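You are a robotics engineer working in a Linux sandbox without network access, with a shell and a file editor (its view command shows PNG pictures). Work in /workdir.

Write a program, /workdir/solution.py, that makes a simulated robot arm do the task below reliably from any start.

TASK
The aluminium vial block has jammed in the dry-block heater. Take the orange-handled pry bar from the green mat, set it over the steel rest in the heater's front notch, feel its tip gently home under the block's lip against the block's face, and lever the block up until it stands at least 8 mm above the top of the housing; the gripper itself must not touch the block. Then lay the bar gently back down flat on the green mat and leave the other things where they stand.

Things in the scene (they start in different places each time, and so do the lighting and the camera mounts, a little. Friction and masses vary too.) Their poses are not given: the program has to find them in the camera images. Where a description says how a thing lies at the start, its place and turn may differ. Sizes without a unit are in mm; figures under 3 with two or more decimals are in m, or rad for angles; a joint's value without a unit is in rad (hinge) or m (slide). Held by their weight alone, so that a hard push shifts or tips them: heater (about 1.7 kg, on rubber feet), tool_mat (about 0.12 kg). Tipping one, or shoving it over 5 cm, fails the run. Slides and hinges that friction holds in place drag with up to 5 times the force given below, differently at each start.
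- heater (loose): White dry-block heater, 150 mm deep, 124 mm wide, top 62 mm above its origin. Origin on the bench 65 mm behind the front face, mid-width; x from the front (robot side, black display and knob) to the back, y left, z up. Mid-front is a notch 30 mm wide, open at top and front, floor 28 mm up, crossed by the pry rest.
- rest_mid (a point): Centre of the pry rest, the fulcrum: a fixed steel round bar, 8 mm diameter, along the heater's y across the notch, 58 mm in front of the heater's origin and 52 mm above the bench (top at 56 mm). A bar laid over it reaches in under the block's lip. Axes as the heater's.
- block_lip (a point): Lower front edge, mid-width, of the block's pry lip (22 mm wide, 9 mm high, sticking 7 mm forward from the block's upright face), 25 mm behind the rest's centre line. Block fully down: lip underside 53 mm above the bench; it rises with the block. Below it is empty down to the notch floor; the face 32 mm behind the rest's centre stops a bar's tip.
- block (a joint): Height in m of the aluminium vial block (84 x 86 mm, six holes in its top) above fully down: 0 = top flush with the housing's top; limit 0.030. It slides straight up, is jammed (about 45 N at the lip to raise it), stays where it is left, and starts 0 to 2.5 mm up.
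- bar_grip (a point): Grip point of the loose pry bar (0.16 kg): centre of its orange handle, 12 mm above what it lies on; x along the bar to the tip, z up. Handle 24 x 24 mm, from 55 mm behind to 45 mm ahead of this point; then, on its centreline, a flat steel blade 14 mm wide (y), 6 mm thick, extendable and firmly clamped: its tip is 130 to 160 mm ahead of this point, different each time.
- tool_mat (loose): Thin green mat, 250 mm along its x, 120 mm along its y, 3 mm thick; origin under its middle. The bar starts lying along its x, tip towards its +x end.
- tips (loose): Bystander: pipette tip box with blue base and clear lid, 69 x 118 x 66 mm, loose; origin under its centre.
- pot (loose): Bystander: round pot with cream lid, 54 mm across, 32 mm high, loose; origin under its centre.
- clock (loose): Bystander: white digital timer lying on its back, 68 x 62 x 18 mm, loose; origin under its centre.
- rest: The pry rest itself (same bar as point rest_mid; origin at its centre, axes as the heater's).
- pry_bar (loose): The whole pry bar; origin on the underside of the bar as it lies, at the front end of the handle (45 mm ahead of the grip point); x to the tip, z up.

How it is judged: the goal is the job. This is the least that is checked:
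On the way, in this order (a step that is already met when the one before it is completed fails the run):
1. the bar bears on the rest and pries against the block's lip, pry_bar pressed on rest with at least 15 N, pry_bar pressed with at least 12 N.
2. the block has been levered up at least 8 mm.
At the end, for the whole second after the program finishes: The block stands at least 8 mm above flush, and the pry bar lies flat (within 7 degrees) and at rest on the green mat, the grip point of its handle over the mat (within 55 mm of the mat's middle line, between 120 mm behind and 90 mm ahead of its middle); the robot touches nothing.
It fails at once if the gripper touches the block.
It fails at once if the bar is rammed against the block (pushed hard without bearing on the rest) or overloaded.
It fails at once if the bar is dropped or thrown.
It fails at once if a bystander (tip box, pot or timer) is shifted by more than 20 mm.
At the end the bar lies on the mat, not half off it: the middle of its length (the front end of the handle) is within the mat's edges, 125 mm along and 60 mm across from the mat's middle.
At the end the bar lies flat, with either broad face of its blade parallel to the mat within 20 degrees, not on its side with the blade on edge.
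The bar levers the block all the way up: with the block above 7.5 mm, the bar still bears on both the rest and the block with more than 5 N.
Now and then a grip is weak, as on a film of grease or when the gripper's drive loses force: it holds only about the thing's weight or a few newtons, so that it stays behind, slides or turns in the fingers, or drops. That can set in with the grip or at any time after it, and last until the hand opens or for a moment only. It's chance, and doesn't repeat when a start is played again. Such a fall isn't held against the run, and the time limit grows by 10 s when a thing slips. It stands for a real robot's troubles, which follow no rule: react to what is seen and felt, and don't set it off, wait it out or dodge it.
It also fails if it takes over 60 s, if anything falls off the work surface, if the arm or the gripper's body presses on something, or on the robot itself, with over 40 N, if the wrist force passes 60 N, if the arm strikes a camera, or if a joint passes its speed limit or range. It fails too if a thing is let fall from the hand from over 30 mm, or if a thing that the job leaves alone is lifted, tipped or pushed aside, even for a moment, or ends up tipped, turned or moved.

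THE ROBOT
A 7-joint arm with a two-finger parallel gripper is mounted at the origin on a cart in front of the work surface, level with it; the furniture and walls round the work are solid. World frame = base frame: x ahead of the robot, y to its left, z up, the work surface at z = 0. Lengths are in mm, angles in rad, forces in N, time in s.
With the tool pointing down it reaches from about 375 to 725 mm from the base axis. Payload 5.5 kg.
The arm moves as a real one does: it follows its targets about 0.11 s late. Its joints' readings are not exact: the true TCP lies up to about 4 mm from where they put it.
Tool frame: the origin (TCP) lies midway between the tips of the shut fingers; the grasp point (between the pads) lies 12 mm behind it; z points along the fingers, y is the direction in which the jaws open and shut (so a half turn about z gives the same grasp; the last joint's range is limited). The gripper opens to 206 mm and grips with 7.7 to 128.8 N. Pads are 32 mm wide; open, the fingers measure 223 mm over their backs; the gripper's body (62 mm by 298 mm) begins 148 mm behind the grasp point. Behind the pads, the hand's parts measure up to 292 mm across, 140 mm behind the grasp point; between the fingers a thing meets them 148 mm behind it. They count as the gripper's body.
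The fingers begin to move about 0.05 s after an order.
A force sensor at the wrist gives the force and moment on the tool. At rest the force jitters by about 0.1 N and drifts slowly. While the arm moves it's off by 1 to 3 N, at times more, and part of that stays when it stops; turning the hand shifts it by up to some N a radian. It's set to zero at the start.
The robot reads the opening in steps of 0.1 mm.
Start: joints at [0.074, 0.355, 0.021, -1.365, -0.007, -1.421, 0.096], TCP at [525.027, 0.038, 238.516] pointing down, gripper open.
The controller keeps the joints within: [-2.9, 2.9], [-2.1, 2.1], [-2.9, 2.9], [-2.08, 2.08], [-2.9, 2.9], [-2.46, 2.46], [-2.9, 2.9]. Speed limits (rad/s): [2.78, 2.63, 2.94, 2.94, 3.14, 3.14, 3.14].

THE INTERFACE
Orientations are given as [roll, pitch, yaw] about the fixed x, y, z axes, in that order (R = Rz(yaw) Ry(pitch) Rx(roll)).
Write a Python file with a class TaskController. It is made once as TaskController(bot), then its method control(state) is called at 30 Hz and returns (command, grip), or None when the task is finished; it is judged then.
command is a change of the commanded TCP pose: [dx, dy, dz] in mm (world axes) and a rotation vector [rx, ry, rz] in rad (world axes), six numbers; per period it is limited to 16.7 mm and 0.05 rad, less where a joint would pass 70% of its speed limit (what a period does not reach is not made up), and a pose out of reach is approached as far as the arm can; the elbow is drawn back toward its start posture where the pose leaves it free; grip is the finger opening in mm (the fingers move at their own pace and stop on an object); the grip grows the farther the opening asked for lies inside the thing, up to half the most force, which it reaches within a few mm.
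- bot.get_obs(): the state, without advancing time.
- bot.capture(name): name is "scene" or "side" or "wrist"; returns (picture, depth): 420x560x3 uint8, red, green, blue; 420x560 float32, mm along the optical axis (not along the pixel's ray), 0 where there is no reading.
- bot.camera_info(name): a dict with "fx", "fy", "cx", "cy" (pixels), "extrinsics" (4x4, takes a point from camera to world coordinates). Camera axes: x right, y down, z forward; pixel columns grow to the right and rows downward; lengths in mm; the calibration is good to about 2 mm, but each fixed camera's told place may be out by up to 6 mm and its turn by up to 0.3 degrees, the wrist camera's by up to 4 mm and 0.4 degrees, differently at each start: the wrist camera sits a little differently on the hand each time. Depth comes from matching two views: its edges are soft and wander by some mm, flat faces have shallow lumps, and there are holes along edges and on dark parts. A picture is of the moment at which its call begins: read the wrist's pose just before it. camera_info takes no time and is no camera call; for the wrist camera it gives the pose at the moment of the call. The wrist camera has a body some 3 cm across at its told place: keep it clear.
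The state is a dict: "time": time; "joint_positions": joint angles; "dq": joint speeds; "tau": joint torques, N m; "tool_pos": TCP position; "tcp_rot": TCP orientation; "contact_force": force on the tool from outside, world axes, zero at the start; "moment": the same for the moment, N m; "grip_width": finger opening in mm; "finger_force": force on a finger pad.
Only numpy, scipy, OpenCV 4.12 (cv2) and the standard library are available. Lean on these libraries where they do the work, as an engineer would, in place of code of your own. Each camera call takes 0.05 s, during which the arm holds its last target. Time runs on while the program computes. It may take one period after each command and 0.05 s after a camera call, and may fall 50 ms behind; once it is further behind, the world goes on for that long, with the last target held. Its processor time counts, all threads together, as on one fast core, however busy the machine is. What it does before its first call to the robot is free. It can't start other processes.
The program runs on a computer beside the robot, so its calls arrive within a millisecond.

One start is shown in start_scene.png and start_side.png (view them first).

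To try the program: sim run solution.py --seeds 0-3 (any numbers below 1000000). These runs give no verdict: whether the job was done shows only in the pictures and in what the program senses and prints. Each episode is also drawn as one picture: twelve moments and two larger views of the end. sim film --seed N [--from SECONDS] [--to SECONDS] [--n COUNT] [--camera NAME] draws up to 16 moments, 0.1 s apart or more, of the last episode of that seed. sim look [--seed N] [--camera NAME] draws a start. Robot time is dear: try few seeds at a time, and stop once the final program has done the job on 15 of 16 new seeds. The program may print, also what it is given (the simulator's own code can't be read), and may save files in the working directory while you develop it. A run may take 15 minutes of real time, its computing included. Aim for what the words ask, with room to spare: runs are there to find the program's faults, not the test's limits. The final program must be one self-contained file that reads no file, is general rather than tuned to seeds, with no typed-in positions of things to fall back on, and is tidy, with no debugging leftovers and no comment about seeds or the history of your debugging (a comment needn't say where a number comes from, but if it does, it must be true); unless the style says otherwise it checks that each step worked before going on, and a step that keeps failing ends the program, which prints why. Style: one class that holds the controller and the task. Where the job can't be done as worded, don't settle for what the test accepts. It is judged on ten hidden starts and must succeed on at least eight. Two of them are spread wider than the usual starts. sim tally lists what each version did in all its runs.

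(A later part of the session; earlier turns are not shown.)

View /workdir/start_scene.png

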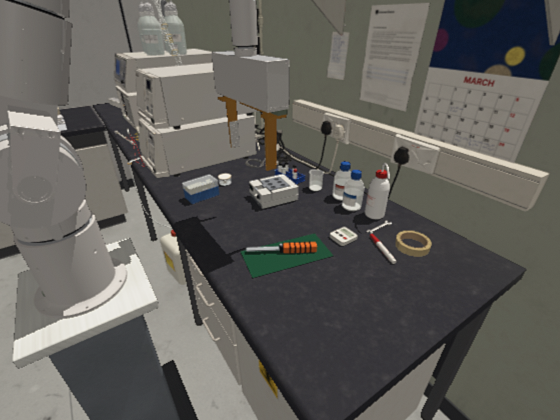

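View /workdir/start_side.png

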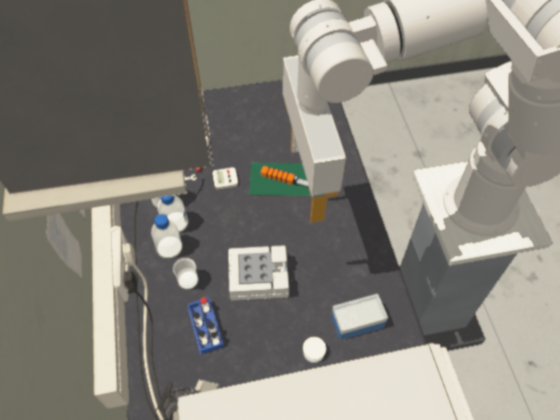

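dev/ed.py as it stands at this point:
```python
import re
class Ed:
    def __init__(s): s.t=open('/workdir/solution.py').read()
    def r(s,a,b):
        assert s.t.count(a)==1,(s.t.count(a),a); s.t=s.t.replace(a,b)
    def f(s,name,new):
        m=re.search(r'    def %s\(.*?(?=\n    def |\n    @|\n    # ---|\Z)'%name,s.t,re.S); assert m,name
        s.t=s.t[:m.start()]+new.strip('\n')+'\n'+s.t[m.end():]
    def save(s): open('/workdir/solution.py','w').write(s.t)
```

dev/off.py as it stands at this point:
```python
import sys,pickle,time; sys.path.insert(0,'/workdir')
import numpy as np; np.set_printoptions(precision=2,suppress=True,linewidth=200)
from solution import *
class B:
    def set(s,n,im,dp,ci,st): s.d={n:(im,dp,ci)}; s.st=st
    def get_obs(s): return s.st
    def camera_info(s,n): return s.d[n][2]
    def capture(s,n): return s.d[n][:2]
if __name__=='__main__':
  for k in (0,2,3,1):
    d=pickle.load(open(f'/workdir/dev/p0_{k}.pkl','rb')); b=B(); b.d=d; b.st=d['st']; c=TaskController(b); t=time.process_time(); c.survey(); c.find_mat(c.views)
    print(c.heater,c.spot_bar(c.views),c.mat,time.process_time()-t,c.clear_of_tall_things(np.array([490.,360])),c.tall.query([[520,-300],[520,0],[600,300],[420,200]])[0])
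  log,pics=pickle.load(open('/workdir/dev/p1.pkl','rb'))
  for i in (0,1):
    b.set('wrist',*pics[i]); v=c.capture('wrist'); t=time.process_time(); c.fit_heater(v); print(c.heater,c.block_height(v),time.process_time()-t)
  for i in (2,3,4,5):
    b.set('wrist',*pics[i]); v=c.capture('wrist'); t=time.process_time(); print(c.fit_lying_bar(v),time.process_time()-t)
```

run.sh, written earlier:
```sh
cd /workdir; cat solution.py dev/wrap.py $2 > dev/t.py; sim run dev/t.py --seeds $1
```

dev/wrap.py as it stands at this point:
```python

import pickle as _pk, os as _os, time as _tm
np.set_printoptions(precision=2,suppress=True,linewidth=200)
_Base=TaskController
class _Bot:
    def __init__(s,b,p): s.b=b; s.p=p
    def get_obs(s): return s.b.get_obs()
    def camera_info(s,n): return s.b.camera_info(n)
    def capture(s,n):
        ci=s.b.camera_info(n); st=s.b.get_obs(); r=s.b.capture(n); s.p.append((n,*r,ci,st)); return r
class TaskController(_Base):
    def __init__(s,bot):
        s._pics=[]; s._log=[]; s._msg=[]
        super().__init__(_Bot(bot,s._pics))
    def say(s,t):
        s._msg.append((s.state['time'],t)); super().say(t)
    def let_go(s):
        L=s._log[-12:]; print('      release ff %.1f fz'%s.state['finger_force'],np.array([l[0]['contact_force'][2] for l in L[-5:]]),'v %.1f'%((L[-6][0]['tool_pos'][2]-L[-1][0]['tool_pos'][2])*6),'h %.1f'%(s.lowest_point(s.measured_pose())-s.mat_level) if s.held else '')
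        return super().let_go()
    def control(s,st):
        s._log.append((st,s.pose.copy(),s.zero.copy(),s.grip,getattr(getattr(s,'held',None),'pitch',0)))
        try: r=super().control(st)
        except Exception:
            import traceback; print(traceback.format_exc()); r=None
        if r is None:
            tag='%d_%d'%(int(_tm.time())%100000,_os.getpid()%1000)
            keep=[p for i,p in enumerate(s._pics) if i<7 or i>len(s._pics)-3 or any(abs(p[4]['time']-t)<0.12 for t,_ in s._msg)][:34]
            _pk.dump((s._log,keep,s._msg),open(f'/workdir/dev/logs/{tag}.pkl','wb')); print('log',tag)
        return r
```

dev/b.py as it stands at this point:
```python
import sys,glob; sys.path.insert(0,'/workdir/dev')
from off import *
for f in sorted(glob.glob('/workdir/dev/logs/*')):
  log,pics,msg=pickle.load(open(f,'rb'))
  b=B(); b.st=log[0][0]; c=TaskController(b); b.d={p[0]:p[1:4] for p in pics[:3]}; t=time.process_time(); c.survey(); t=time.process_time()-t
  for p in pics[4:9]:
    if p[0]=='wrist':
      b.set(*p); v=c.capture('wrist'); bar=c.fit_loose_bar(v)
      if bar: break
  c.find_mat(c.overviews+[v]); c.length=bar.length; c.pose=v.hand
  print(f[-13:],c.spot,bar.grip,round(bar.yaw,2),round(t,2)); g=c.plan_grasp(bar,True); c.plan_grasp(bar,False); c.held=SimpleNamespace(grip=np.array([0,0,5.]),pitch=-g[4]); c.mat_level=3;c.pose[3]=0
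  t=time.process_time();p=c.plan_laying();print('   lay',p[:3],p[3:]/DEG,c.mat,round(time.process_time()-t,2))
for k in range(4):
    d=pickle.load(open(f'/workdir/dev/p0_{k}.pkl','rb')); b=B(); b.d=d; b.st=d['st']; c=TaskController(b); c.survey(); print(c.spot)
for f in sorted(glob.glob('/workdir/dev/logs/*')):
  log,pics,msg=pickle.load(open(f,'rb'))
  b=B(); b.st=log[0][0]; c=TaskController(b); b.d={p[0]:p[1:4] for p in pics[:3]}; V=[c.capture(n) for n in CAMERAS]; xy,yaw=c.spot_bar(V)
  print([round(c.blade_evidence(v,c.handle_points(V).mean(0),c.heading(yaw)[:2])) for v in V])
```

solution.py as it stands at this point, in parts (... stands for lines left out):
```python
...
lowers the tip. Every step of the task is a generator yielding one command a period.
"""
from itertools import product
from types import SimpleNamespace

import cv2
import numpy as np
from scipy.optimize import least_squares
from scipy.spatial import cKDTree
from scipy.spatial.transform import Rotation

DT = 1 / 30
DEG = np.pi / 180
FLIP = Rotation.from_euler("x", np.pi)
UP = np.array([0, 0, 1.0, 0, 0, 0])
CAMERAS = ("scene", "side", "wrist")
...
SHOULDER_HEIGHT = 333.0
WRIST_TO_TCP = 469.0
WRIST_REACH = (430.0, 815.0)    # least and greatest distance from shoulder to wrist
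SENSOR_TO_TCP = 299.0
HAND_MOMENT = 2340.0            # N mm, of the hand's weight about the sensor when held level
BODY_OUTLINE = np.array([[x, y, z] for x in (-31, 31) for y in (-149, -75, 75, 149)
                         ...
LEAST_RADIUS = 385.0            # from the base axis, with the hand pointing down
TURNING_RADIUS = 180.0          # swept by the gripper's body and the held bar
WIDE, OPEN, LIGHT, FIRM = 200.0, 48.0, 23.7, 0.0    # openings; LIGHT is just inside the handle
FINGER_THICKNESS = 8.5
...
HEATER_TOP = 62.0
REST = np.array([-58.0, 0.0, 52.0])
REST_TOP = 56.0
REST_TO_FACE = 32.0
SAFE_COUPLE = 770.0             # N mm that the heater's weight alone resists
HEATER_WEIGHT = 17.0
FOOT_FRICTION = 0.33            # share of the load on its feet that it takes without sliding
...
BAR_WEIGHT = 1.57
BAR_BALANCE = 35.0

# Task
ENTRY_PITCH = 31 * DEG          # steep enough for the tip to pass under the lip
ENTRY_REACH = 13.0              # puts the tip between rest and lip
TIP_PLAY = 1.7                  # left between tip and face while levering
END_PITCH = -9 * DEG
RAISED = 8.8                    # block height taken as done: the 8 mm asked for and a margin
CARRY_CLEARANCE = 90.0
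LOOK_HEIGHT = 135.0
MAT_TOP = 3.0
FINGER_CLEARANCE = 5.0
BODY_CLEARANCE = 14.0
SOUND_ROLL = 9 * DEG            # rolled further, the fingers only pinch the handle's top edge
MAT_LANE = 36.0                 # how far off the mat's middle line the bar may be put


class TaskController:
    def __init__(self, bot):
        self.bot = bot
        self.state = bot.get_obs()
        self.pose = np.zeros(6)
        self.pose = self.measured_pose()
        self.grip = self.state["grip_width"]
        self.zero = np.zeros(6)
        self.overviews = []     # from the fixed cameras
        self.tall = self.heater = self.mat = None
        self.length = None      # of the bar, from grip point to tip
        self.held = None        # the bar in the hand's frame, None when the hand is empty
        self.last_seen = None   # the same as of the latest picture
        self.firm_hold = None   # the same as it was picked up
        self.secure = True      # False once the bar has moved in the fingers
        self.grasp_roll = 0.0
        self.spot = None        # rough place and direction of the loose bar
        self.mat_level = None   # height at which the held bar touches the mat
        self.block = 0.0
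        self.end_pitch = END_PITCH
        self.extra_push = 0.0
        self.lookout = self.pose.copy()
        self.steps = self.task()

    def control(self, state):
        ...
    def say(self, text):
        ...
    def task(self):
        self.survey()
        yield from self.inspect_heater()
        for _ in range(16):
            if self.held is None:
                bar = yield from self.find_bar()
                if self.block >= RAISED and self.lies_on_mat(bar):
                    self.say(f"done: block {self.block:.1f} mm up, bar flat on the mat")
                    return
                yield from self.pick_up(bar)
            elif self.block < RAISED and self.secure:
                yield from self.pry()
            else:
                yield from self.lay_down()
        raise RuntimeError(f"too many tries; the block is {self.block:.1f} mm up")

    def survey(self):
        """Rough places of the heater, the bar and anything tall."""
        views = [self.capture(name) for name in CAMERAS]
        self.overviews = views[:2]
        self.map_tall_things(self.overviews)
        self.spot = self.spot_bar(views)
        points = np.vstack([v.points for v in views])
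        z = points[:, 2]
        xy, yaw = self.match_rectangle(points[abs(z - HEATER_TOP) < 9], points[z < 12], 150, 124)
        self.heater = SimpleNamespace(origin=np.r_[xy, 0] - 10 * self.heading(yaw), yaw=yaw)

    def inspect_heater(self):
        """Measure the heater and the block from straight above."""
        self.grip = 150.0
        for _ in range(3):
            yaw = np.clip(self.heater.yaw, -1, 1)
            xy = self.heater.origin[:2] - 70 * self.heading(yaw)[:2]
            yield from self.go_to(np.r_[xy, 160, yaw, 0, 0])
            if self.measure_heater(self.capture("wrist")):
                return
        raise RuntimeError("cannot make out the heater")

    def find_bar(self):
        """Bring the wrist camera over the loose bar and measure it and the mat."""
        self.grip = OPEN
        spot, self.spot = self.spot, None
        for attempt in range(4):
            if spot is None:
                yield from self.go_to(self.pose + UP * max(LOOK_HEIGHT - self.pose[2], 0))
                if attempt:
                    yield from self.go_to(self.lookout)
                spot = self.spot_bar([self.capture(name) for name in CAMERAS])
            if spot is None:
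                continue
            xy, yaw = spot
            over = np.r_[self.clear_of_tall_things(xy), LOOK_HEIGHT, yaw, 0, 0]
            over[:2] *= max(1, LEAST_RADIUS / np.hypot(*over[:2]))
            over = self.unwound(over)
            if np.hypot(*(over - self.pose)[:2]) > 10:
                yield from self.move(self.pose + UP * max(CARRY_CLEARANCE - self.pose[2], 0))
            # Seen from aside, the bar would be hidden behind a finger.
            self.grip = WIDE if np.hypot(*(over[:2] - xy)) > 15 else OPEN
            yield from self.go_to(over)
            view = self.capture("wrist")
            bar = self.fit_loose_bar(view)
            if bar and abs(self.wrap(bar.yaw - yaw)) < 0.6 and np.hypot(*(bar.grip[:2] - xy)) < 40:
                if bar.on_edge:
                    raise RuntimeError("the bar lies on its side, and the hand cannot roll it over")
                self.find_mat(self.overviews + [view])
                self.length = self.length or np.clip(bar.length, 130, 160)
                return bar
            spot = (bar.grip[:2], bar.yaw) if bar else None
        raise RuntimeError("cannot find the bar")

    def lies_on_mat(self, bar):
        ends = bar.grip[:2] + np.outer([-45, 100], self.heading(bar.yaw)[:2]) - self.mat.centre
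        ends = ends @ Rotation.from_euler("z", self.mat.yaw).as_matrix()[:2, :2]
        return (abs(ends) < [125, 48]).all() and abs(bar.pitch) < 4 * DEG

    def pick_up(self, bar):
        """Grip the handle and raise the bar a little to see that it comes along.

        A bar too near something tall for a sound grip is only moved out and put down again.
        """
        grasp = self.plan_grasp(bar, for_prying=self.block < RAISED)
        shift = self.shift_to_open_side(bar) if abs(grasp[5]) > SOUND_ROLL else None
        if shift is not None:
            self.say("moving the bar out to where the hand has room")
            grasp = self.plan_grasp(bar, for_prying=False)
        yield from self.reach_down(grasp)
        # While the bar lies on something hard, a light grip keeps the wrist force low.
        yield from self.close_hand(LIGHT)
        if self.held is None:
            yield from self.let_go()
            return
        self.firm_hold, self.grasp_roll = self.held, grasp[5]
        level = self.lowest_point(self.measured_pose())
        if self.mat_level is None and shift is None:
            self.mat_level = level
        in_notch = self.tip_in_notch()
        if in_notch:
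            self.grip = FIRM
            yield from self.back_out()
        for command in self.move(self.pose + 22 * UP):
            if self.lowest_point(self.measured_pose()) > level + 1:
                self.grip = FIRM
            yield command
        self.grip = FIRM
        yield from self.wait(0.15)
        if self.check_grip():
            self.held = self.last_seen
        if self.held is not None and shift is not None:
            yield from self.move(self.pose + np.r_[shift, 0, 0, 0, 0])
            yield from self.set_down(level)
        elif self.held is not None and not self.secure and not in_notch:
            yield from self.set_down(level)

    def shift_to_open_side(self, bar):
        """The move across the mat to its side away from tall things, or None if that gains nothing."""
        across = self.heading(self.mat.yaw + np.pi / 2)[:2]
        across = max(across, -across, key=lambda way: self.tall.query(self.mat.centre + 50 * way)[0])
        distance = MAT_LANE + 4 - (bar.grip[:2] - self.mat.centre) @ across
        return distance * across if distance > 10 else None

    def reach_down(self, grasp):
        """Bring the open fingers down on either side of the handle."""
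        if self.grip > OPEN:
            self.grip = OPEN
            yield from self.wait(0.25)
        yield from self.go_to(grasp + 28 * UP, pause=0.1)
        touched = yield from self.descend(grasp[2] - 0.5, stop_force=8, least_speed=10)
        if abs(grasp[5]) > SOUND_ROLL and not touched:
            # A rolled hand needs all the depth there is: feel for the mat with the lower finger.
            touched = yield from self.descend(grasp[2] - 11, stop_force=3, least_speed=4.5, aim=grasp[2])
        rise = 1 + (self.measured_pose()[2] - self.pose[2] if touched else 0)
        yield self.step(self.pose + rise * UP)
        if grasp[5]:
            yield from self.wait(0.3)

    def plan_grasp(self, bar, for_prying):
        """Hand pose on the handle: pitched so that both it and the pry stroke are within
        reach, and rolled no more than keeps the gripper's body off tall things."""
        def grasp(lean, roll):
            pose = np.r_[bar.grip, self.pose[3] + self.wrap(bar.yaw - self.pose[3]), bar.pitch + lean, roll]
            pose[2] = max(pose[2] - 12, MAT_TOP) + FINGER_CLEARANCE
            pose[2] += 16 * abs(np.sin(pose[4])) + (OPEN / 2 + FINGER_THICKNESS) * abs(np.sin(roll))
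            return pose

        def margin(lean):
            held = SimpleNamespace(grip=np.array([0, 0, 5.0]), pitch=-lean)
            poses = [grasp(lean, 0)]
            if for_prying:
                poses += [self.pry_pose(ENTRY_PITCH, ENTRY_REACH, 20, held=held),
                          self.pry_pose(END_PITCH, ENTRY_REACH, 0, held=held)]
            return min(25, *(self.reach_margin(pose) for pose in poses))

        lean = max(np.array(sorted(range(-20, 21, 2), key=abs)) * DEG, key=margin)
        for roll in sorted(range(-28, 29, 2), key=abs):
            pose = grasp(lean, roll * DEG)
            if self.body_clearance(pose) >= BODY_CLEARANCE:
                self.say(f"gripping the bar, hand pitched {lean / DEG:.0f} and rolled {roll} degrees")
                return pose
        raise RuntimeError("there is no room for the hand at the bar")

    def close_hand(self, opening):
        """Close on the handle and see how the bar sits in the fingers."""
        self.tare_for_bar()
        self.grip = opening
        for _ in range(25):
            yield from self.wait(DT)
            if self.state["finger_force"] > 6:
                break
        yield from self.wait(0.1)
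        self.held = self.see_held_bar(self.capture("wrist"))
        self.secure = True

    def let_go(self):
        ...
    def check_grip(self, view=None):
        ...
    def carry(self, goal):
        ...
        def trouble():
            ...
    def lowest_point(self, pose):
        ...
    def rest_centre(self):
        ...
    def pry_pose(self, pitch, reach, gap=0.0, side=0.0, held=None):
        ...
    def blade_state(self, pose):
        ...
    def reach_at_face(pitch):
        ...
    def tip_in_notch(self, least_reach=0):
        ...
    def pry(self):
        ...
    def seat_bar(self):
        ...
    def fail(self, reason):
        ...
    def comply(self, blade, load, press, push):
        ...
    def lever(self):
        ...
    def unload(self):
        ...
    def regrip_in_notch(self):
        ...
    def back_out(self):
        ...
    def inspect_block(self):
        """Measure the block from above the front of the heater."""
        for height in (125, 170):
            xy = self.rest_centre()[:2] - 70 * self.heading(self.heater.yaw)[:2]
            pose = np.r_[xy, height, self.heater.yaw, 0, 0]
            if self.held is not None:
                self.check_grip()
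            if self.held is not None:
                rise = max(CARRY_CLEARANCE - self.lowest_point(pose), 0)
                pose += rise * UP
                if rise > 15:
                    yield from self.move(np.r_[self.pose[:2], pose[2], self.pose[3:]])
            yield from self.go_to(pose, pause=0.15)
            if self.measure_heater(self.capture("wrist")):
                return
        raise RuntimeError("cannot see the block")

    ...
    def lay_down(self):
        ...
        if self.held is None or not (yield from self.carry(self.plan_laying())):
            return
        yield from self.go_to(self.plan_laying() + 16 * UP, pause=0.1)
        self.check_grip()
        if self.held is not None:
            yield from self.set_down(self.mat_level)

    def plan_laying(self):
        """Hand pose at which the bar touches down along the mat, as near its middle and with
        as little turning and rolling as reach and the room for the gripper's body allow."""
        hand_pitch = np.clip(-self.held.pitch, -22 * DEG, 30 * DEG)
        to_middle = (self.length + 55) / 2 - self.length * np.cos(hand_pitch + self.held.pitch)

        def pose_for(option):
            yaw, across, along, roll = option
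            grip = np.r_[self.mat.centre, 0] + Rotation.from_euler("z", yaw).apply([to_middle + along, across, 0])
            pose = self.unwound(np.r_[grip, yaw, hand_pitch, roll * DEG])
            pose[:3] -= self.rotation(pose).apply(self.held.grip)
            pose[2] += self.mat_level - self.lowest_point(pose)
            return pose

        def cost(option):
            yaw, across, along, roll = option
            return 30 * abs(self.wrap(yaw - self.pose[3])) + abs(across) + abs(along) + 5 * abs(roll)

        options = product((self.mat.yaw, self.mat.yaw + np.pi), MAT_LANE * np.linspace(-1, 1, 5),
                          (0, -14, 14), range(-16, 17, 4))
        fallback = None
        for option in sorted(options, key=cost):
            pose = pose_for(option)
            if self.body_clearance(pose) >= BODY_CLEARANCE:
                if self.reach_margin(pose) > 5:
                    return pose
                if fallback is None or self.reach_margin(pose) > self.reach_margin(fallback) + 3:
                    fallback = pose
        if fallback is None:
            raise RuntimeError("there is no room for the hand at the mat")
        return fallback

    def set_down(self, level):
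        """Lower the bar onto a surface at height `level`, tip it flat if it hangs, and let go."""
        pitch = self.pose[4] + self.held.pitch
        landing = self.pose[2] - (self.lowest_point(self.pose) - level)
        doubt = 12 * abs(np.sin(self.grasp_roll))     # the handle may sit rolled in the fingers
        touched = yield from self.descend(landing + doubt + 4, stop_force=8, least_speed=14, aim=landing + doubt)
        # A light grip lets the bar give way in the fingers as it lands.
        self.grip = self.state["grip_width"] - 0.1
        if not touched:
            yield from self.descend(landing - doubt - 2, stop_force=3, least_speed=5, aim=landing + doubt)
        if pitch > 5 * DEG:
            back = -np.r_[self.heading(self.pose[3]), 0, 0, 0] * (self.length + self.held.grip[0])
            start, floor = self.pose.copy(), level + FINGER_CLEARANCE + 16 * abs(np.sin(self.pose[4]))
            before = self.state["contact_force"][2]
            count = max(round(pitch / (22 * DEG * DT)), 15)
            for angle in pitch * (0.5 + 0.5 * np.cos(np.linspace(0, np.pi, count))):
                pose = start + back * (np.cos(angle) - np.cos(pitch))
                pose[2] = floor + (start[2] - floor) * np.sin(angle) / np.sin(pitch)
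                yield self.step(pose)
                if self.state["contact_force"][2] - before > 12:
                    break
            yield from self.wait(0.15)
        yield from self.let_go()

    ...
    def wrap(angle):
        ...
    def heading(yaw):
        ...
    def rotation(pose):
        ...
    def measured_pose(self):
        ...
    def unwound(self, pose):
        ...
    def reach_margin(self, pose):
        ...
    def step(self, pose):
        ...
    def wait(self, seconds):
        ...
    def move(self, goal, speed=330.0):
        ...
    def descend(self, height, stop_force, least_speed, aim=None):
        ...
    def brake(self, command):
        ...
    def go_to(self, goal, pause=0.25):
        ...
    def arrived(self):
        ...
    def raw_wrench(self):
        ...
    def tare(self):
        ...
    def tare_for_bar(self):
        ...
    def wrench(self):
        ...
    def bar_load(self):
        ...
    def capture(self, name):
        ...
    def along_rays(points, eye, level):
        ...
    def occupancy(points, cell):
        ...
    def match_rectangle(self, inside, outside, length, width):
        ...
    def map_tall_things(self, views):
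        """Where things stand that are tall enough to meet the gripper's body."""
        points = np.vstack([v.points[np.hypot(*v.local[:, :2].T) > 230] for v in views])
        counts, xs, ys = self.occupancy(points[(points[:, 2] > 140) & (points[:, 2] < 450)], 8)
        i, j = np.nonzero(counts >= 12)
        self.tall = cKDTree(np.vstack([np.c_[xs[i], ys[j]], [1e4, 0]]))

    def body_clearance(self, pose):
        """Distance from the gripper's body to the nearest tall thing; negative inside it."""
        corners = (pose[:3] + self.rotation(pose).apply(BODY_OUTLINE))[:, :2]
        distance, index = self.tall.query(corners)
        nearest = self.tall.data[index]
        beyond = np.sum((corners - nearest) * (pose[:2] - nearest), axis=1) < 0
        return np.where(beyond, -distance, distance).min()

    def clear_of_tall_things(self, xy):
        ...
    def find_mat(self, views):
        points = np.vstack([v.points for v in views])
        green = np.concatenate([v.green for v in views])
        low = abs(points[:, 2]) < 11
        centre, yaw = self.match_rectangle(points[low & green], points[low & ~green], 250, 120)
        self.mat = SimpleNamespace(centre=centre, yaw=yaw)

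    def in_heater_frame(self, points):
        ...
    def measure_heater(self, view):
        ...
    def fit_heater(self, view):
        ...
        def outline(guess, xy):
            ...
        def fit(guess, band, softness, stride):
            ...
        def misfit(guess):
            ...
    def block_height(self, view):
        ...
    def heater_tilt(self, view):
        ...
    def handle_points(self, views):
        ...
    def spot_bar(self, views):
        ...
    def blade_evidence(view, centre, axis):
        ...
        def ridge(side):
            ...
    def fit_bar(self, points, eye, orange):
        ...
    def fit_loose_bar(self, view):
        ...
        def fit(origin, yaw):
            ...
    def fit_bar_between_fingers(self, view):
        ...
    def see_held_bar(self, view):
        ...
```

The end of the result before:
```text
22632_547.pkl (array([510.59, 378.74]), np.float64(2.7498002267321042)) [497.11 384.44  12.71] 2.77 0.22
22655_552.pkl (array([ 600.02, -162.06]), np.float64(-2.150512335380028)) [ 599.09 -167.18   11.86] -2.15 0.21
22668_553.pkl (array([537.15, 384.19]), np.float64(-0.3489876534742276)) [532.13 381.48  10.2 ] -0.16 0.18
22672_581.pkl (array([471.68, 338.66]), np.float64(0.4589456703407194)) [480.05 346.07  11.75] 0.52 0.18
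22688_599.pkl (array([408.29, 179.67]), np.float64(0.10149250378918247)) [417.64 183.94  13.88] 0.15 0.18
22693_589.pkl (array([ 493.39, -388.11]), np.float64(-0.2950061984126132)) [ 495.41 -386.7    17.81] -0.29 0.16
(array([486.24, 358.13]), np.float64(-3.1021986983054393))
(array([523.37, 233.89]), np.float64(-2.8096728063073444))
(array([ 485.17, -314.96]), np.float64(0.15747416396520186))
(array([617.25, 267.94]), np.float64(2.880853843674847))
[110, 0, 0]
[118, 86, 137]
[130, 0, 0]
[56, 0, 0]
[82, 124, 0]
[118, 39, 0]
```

```bash
cd /workdir; sed -i "s/'h %.1f'%(s.lowest_point(s.measured_pose())-s.mat_level) if s.held else ''/'clear %.0f'%s.body_clearance(s.measured_pose())/" dev/wrap.py; bash dev/run.sh 50,55,36,47 dev/tilt.py
```

```text
seed 50: stopped at 60.00 s: out of time (60.0 s, 0.59 s of it while the program computed)
  peaks (forces smoothed over 0.04 s; joint_speed as a share of its limit): {'wrist_N': 20.38, 'joint_speed': 0.4}
  printed:
      1.7 s  heater at (544.0, 33.1), turned 33.6 degrees; block 1.2 mm up
      4.2 s  gripping the bar, hand pitched 14 and rolled -22 degrees
      4.2 s  moving the bar out to where the hand has room
      4.2 s  gripping the bar, hand pitched 0 and rolled -18 degrees
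          release ff 25.4 fz [-1.41 -1.52 -1.63 -1.45  5.18] v 5.0 clear 52
     15.1 s  gripping the bar, hand pitched 14 and rolled -12 degrees
     28.1 s  the blade did not meet the rest
     28.1 s  weak grip (64 N): the bar turned 13 degrees and slid 2 mm
          release ff 12.5 fz [-0.94 -0.98 -0.78  0.57  1.85] v 4.9 clear 19
     36.8 s  gripping the bar, hand pitched 14 and rolled 6 degrees
     47.5 s  the blade did not meet the rest
     47.5 s  weak grip (64 N): the bar turned 13 degrees and slid 1 mm
          release ff 16.1 fz [-2.01 -1.92 -1.56  0.73  2.62] v 18.8 clear 22
     56.0 s  gripping the bar, hand pitched 14 and rolled 6 degrees
seed 55: ran (45.92 s, 0.53 s of it while the program computed)
  peaks (forces smoothed over 0.04 s; joint_speed as a share of its limit): {'wrist_N': 15.46, 'joint_speed': 0.31}
  printed:
      1.7 s  heater at (674.7, -70.9), turned -29.3 degrees; block 1.7 mm up
      3.8 s  gripping the bar, hand pitched 0 and rolled 16 degrees
      3.8 s  moving the bar out to where the hand has room
      3.8 s  gripping the bar, hand pitched 0 and rolled 16 degrees
          release ff 26.0 fz [-1.76 -1.67 -1.7  -1.64  1.2 ] v 4.9 clear 48
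     14.8 s  gripping the bar, hand pitched 0 and rolled 6 degrees
     27.0 s  tip home, +2.3 mm from where it was expected
     33.3 s  levered with up to 1.57 N m
          tilts [-0.4 -0.8 -1.2 -0.9  0.  -0.6 -1.2 -1.5 -1.7]
     36.8 s  heater at (674.7, -71.5), turned -29.3 degrees; block 11.8 mm up
          release ff 23.7 fz [-1.55 -1.12 -0.06  1.43  4.68] v 6.3 clear 21
     44.4 s  done: block 11.8 mm up, bar flat on the mat
    log 22936_800
seed 36: ran (44.68 s, 0.5 s of it while the program computed)
  peaks (forces smoothed over 0.04 s; joint_speed as a share of its limit): {'wrist_N': 13.4, 'joint_speed': 0.25}
  printed:
      1.7 s  heater at (609.7, -80.2), turned -25.4 degrees; block 0.3 mm up
      3.7 s  gripping the bar, hand pitched 8 and rolled 14 degrees
      3.7 s  moving the bar out to where the hand has room
      3.7 s  gripping the bar, hand pitched 0 and rolled 16 degrees
          release ff 28.1 fz [-1.84 -2.01 -2.08  0.71  7.43] v 4.5 clear 59
     14.7 s  gripping the bar, hand pitched 8 and rolled 0 degrees
     25.9 s  tip home, -2.4 mm from where it was expected
     32.0 s  levered with up to 1.38 N m
          tilts [-0.6 -0.7  0.1 -0.3 -0.3 -0.3 -0.1 -0.2]
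     35.7 s  heater at (610.2, -81.6), turned -25.4 degrees; block 11.5 mm up
          release ff 12.5 fz [-1.81 -1.84 -2.   -1.48  2.17] v 6.0 clear 15
     43.2 s  done: block 11.5 mm up, bar flat on the mat
    log 22931_796
seed 47: ran (33.45 s, 0.38 s of it while the program computed)
  peaks (forces smoothed over 0.04 s; joint_speed as a share of its limit): {'wrist_N': 15.46, 'joint_speed': 0.42}
  printed:
      1.7 s  heater at (622.4, 49.3), turned 8.9 degrees; block 1.3 mm up
      3.5 s  gripping the bar, hand pitched 8 and rolled 2 degrees
     15.1 s  tip home, -1.2 mm from where it was expected
     21.1 s  levered with up to 1.55 N m
          tilts [-0.5 -0.6 -0.2 -0.2 -0.3 -0.4 -0.5 -0.2]
     24.7 s  heater at (622.6, 49.4), turned 8.9 degrees; block 11.6 mm up
          release ff 18.2 fz [-2.28 -2.36 -2.01 -0.6   1.18] v 5.7 clear 23
     32.0 s  done: block 11.6 mm up, bar flat on the mat
    log 22945_798
seed 36 drawn, picture: /workdir/pics/film_42_36.png
seed 47 drawn, picture: /workdir/pics/film_42_47.png
seed 50 drawn, picture: /workdir/pics/film_42_50.png
seed 55 drawn, picture: /workdir/pics/film_42_55.png
4 run
```

```bash
cd /workdir; sim film --seed 50 --from 17 --to 29 --n 16 --camera wrist;  sim film --seed 50 --from 44.5 --to 48 --n 12 --camera scene; ls -t pics | head -2
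```

```text
picture: /workdir/pics/part_5_50.png
picture: /workdir/pics/part_6_50.png
part_6_50.png
part_5_50.png
```

View /workdir/pics/part_5_50.png

View /workdir/pics/part_6_50.png

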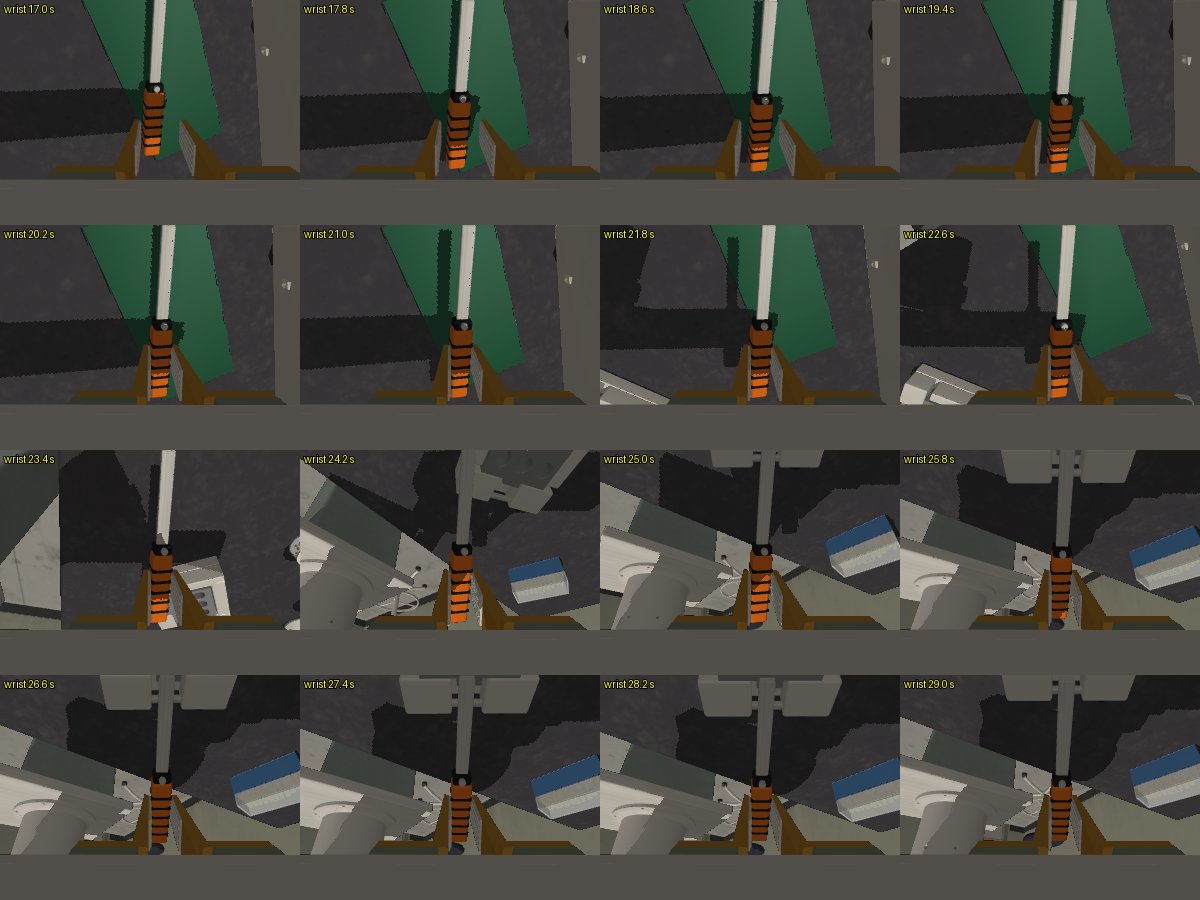

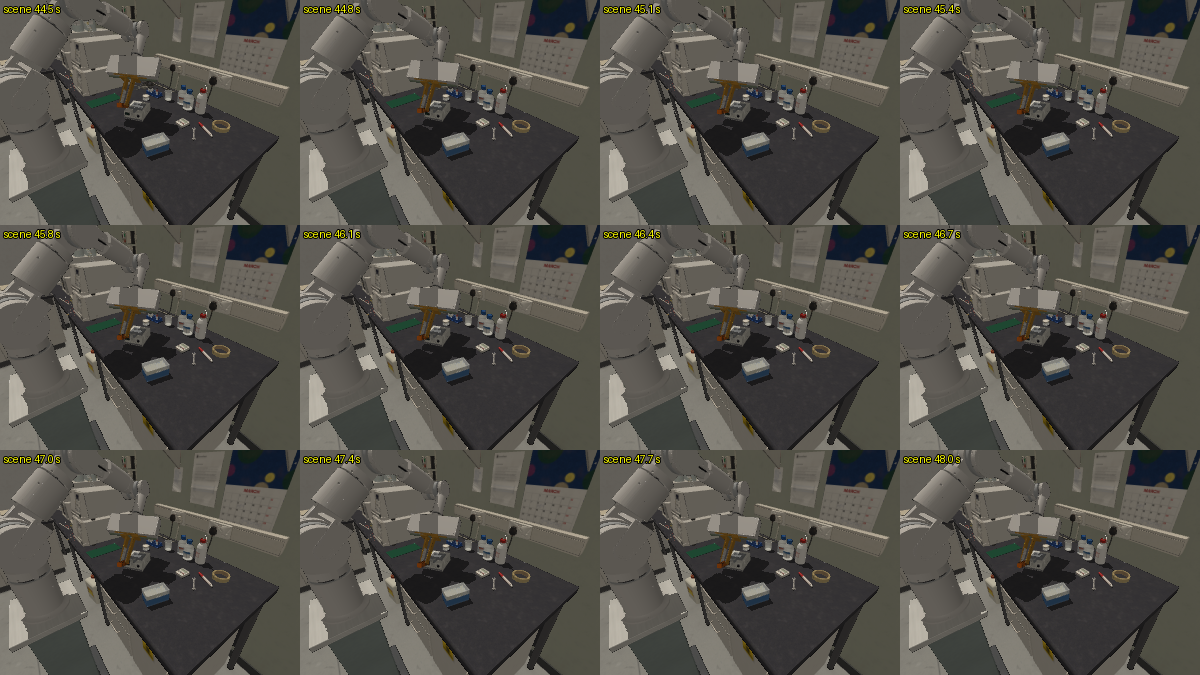

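```bash
cd /workdir; python3 - <<'E'
import sys; sys.path.insert(0,'/workdir/dev')
from ed import Ed
e=Ed()
e.r("SOUND_ROLL = 9 * DEG            # rolled further, the fingers only pinch the handle's top edge\n","")
e.r("BODY_CLEARANCE = 14.0","BODY_CLEARANCE = 13.0")
e.r("        self.overviews = []     # from the fixed cameras\n","        self.overviews = []     # from the fixed cameras\n        self.plan_views = []    # from above, before anything was moved\n")
e.r("        self.tall = self.heater = self.mat = None\n","        self.tall = self.room = self.heater = self.mat = None\n")
e.r("        self.secure = True      # False once the bar has moved in the fingers","        self.secure = True      # False if the grip is not fit for prying")
e.r("        self.mat_level = None   # height at which the held bar touches the mat\n","        self.bench_level = 0.0  # height at which the held bar would touch the bench\n")
e.r("""            elif self.block < RAISED and self.secure:
                yield from self.pry()
            else:
                yield from self.lay_down()
""","""            elif self.block >= RAISED:
                yield from self.put_down(self.plan_laying)
            elif self.secure:
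                yield from self.pry()
            else:
                yield from self.put_down(self.plan_parking)
""")
e.r("range(16)","range(20)")
e.r("        self.overviews = views[:2]\n","        self.overviews, self.plan_views = views[:2], views[1:]\n")
e.r("""                self.length = self.length or np.clip(bar.length, 130, 160)
""","""                if self.length is None:
                    self.length = np.clip(bar.length, 130, 160)
                    self.map_free_room(self.plan_views + [view])
""")
e.r("""            if self.measure_heater(self.capture("wrist")):
                return
        raise RuntimeError("cannot make out the heater")""","""            self.plan_views.append(self.capture("wrist"))
            if self.measure_heater(self.plan_views[-1]):
                return
        raise RuntimeError("cannot make out the heater")""")
e.f('lies_on_mat','''
    def inside_mat(self, xy):
        """How far places lie inside the mat's edge; negative outside it."""
        local = (xy - self.mat.centre) @ Rotation.from_euler("z", self.mat.yaw).as_matrix()[:2, :2]
        return (MAT_HALF_SIZE - abs(local)).min(axis=-1)

    def surface_at(self, xy):
        return MAT_TOP if self.inside_mat(xy) > 0 else 0.0

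    def lies_on_mat(self, bar):
        ends = bar.grip[:2] + np.outer([-45, 100], self.heading(bar.yaw)[:2])
        return self.inside_mat(ends).min() > 12 and abs(bar.pitch) < 4 * DEG
''')
e.r("MAT_TOP = 3.0\n","MAT_TOP = 3.0\nMAT_HALF_SIZE = np.array([125.0, 60.0])\n")
e.r("points[low & ~green], 250, 120)","points[low & ~green], *2 * MAT_HALF_SIZE)")
e.f('pick_up','''
    def pick_up(self, bar):
        """Grip the handle and raise the bar a little to see that it comes along.

        Next to something tall the hand has to roll away from it and can only pinch the
        handle; that is good for moving the bar out, but not for prying.
        """
        grasp = self.plan_grasp(bar, for_prying=self.block < RAISED)
        pinch = grasp[5] != 0
        if pinch:
            grasp = self.plan_grasp(bar, for_prying=False)
        self.say(f"taking the bar, hand pitched {grasp[4] / DEG:.0f} and rolled {grasp[5] / DEG:.0f} degrees")
        yield from self.reach_down(grasp)
        # While the bar lies on something hard, a light grip keeps the wrist force low.
        yield from self.close_hand(LIGHT)
        if self.held is None:
            yield from self.let_go()
            return
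        self.firm_hold, self.grasp_roll = self.held, grasp[5]
        level = self.lowest_point(self.measured_pose())
        lay_flat = bar.grip[2] < 23 and abs(bar.pitch) < 3 * DEG
        if lay_flat:
            self.bench_level = level - self.surface_at(bar.grip[:2])
        if self.tip_in_notch():
            self.grip = FIRM
            yield from self.back_out()
        for command in self.move(self.pose + 22 * UP):
            if self.lowest_point(self.measured_pose()) > level + 1:
                self.grip = FIRM
            yield command
        self.grip = FIRM
        yield from self.wait(0.15)
        if self.check_grip():
            self.held, self.secure = self.last_seen, not pinch
        elif self.held is not None and lay_flat:
            yield from self.set_down(level)
''')
a=e.t.index("    def shift_to_open_side"); b=e.t.index("    def reach_down"); e.t=e.t[:a]+e.t[b:]
e.r("abs(grasp[5]) > SOUND_ROLL and not touched","abs(grasp[5]) > 9 * DEG and not touched")
e.r("""        for roll in sorted(range(-28, 29, 2), key=abs):
            pose = grasp(lean, roll * DEG)
            if self.body_clearance(pose) >= BODY_CLEARANCE:
                self.say(f"gripping the bar, hand pitched {lean / DEG:.0f} and rolled {roll} degrees")
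                return pose
""","""        for roll in sorted(range(-30, 31, 2), key=abs):
            pose = grasp(lean, roll * DEG)
            if self.body_clearance(pose) >= BODY_CLEARANCE:
                return pose
""")
e.r("""        def margin(lean):
            held = SimpleNamespace(grip=np.array([0, 0, 5.0]), pitch=-lean)
            poses = [grasp(lean, 0)]
            if for_prying:
                poses += [self.pry_pose(ENTRY_PITCH, ENTRY_REACH, 20, held=held),
                          self.pry_pose(END_PITCH, ENTRY_REACH, 0, held=held)]
            return min(25, *(self.reach_margin(pose) for pose in poses))

        lean = max(np.array(sorted(range(-20, 21, 2), key=abs)) * DEG, key=margin)
""","""        def margin(lean):
            return min(self.reach_margin(grasp(lean, 0)), self.stroke_margin(lean) if for_prying else 25)

        lean = max(LEANS, key=margin)
""")
e.r("    def close_hand(",'''    def stroke_margin(self, lean):
        """Reach to spare over the pry stroke (25 mm is plenty) with the hand so pitched on the bar."""
        held = SimpleNamespace(grip=np.array([0, 0, 5.0]), pitch=-lean)
        return min(25, self.reach_margin(self.pry_pose(ENTRY_PITCH, ENTRY_REACH, 20, held=held)),
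                   self.reach_margin(self.pry_pose(END_PITCH, ENTRY_REACH, held=held)))

    def close_hand(''')
e.r("CARRY_CLEARANCE = 90.0\n","LEANS = np.array(sorted(range(-20, 21, 2), key=abs)) * DEG\nCARRY_CLEARANCE = 90.0\n")
e.f('lay_down','''
    def put_down(self, plan):
        """Take the bar to the place that `plan` chooses and leave it there."""
        self.check_grip()
        if self.held is None:
            return
        place = plan()
        if not (yield from self.carry(self.landing_pose(*place))):
            return
        yield from self.go_to(self.landing_pose(*place) + 18 * UP, pause=0.1)
        self.check_grip()
        if self.held is not None:
            yield from self.set_down(self.bench_level + self.surface_at(place[0]))

    def landing_pose(self, xy, yaw, roll):
        """Hand pose at which the held bar touches down, to lie with its grip point at `xy`."""
        hand_pitch = np.clip(-self.held.pitch, -22 * DEG, 30 * DEG)
        ahead = self.length * (1 - np.cos(hand_pitch + self.held.pitch))
        pose = self.unwound(np.r_[np.r_[xy, 0] + ahead * self.heading(yaw), yaw, hand_pitch, roll])
        pose[:3] -= self.rotation(pose).apply(self.held.grip)
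        pose[2] += self.bench_level + self.surface_at(xy) - self.lowest_point(pose)
        return pose
''')
e.f('plan_laying','''
    def plan_laying(self):
        """Place, yaw and hand roll for the bar along the mat: as near its middle and with as
        little turning and rolling as reach and the room for the gripper's body allow."""
        def cost(option):
            yaw, across, along, roll = option
            return 30 * abs(self.wrap(yaw - self.pose[3])) + abs(across) + abs(along) + 5 * abs(roll)

        options = product((self.mat.yaw, self.mat.yaw + np.pi), MAT_LANE * np.linspace(-1, 1, 5),
                          (0, -14, 14), range(-20, 21, 4))
        best, best_margin = None, -np.inf
        for yaw, across, along, roll in sorted(options, key=cost):
            offset = Rotation.from_euler("z", yaw).apply([along - (self.length - 55) / 2, across, 0])
            place = self.mat.centre + offset[:2], yaw, roll * DEG
            pose = self.landing_pose(*place)
            if self.body_clearance(pose) >= BODY_CLEARANCE and self.reach_margin(pose) > best_margin + 3:
                best, best_margin = place, self.reach_margin(pose)
                if best_margin > 5:
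                    break
        if best is None:
            raise RuntimeError("there is no room for the hand at the mat")
        return best

    def plan_parking(self):
        """Place, yaw and hand roll for the nearest free spot at which the bar can be gripped afresh."""
        steps = np.arange(-300, 301, 15)
        options = np.array(list(product(steps, steps, np.array([0, -20, 20, -45, 45, -90, 90]) * DEG)))
        options = options[np.argsort(np.hypot(options[:, 0], options[:, 1]) + 120 * abs(options[:, 2]))]
        xy, yaw = self.pose[:2] + options[:, :2], self.pose[3] + options[:, 2]
        stations = np.array([-55, -20, 15, 45, 80, 110, self.length])
        spots = xy[:, None] + stations[:, None] * np.c_[np.cos(yaw), np.sin(yaw)][:, None]
        free = (self.room(spots) > [30, 48, 48, 35, 25, 25, 25]).all(axis=1)
        inside = self.inside_mat(spots[:, :4])
        level = (inside > 10).all(axis=1) | (inside < -18).all(axis=1)
        lean = max(LEANS, key=self.stroke_margin)
        for index in np.flatnonzero(free & level):
            place = xy[index], yaw[index], self.grasp_roll
            poses = self.landing_pose(*place), np.r_[xy[index], 12, yaw[index], lean, 0]
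            if all(self.reach_margin(pose) > 15 and self.body_clearance(pose) > BODY_CLEARANCE + 10 for pose in poses):
                self.say("putting the bar down for a fresh grip")
                return place
        return self.plan_laying()
''')
e.r("landing + doubt + 4,","landing + doubt + 5,")
e.r("landing - doubt - 2,","landing - doubt - 3.5,")
e.r("    def body_clearance(",'''    def map_free_room(self, views):
        """Distance from anywhere on the bench to the nearest thing, edge or unseen patch."""
        cell, bare, covered = 10, 0, 0
        for view in views:
            z = view.points[:, 2] - np.median(view.points[abs(view.points[:, 2]) < 12, 2])
            counts, xs, ys = self.occupancy(view.points[abs(z) < 9], cell)
            bare = bare + counts
            covered = covered + self.occupancy(view.points[(z > 11) & (z < 90)], cell)[0]
        on_mat = self.inside_mat(np.stack(np.meshgrid(xs, ys, indexing="ij"), axis=-1)) > 0
        free = on_mat | ((bare > 0) & (covered <= 0.25 * bare))
        self.room = RegularGridInterpolator((xs, ys), cell * distance_transform_edt(free),
                                            bounds_error=False, fill_value=0)

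    def body_clearance(''')
e.r("from scipy.optimize","from scipy.interpolate import RegularGridInterpolator\nfrom scipy.ndimage import distance_transform_edt\nfrom scipy.optimize")
e.save()
w=open('dev/wrap.py').read()
w=w.replace("        if r is None:\n","        if st['time']>59: r=None\n        if r is None:\n")
open('dev/wrap.py','w').write(w)
E
cat > dev/b.py <<'E'
import sys,glob; sys.path.insert(0,'/workdir/dev')
from off import *
ims=[]
for f in sorted(glob.glob('/workdir/dev/logs/*'))[:8]:
  log,pics,msg=pickle.load(open(f,'rb'))
  b=B(); b.st=log[0][0]; c=TaskController(b); b.d={p[0]:p[1:4] for p in pics[:3]}; c.survey()
  b.set(*pics[3]); v=c.capture('wrist'); c.plan_views.append(v); c.measure_heater(v)
  for p in pics[4:9]:
    if p[0]=='wrist':
      b.set(*p); v=c.capture('wrist'); bar=c.fit_loose_bar(v)
      if bar: break
  c.find_mat(c.overviews+[v]); c.length=bar.length; c.pose=v.hand; c.map_free_room(c.plan_views+[v])
  G=np.stack(np.meshgrid(np.arange(250,950,2),np.arange(550,-550,-2)),-1); I=cv2.applyColorMap(np.clip(c.room(G)*4,0,255).astype('u1'),cv2.COLORMAP_VIRIDIS)
  I[abs(c.inside_mat(G))<1.5]=(0,255,0)
  g=c.plan_grasp(bar,False); c.grasp_roll=g[5]; c.pose=g; c.held=SimpleNamespace(grip=np.array([0,0,5.]),pitch=-g[4])
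  px=lambda p:(int((p[0]-250)/2),int((550-p[1])/2))
  for k,col in ((0,(0,0,255)),(1,(255,0,255))):
    if k: c.grasp_roll=0; c.pose=c.pry_pose(ENTRY_PITCH,13)
    t=time.process_time(); xy,yaw,r=c.plan_parking(); print(round(time.process_time()-t,2),xy,yaw,r)
    h=c.heading(yaw)[:2]; cv2.line(I,px(xy-55*h),px(xy+45*h),col,10); cv2.line(I,px(xy),px(xy+c.length*h),col,4); cv2.circle(I,px(c.pose),4,(255,255,255),-1)
  ims.append(I)
cv2.imwrite('m.png',np.vstack([np.hstack(ims[:4]),np.hstack(ims[4:8])]))
E
OMP_NUM_THREADS=1 python3 dev/b.py | grep -v " s  "
```

View /workdir/m.png

```text
0.02 [497.11 279.44] 2.774380164855577 -0.3141592653589793
0.02 [ 469.23 -131.36] 0.5866602206074047 0
0.02 [ 644.09 -167.18] -2.148163555129491 0.0
0.02 [466.02  -2.57] 0.4439134141785045 0
0.03 [532.13 276.48] -0.16077010315325824 0.2792526803190927
0.02 [473.53  36.85] -0.09429600294201779 0
0.02 [480.05 316.07] 0.16811508663850777 0.03490658503988659
0.02 [423.34  71.89] -0.2348487616661183 0
0.02 [417.64 153.94] 0.15265869045903013 0.0
0.02 [ 433.65 -154.74] 0.28413441951087925 0
0.02 [ 510.41 -386.7 ] -0.2921523834424513 0.0
0.02 [491.88  82.65] -0.1802956548557463 0
0.03 [531.55 275.19] -0.1441994796553714 0.2792526803190927
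0.02 [473.04  36.77] -0.09423897975273254 0
0.02 [494.88 297.96] 0.12971145073363388 0.2792526803190927
0.02 [461.66  44.98] -0.5114187290396963 0
```

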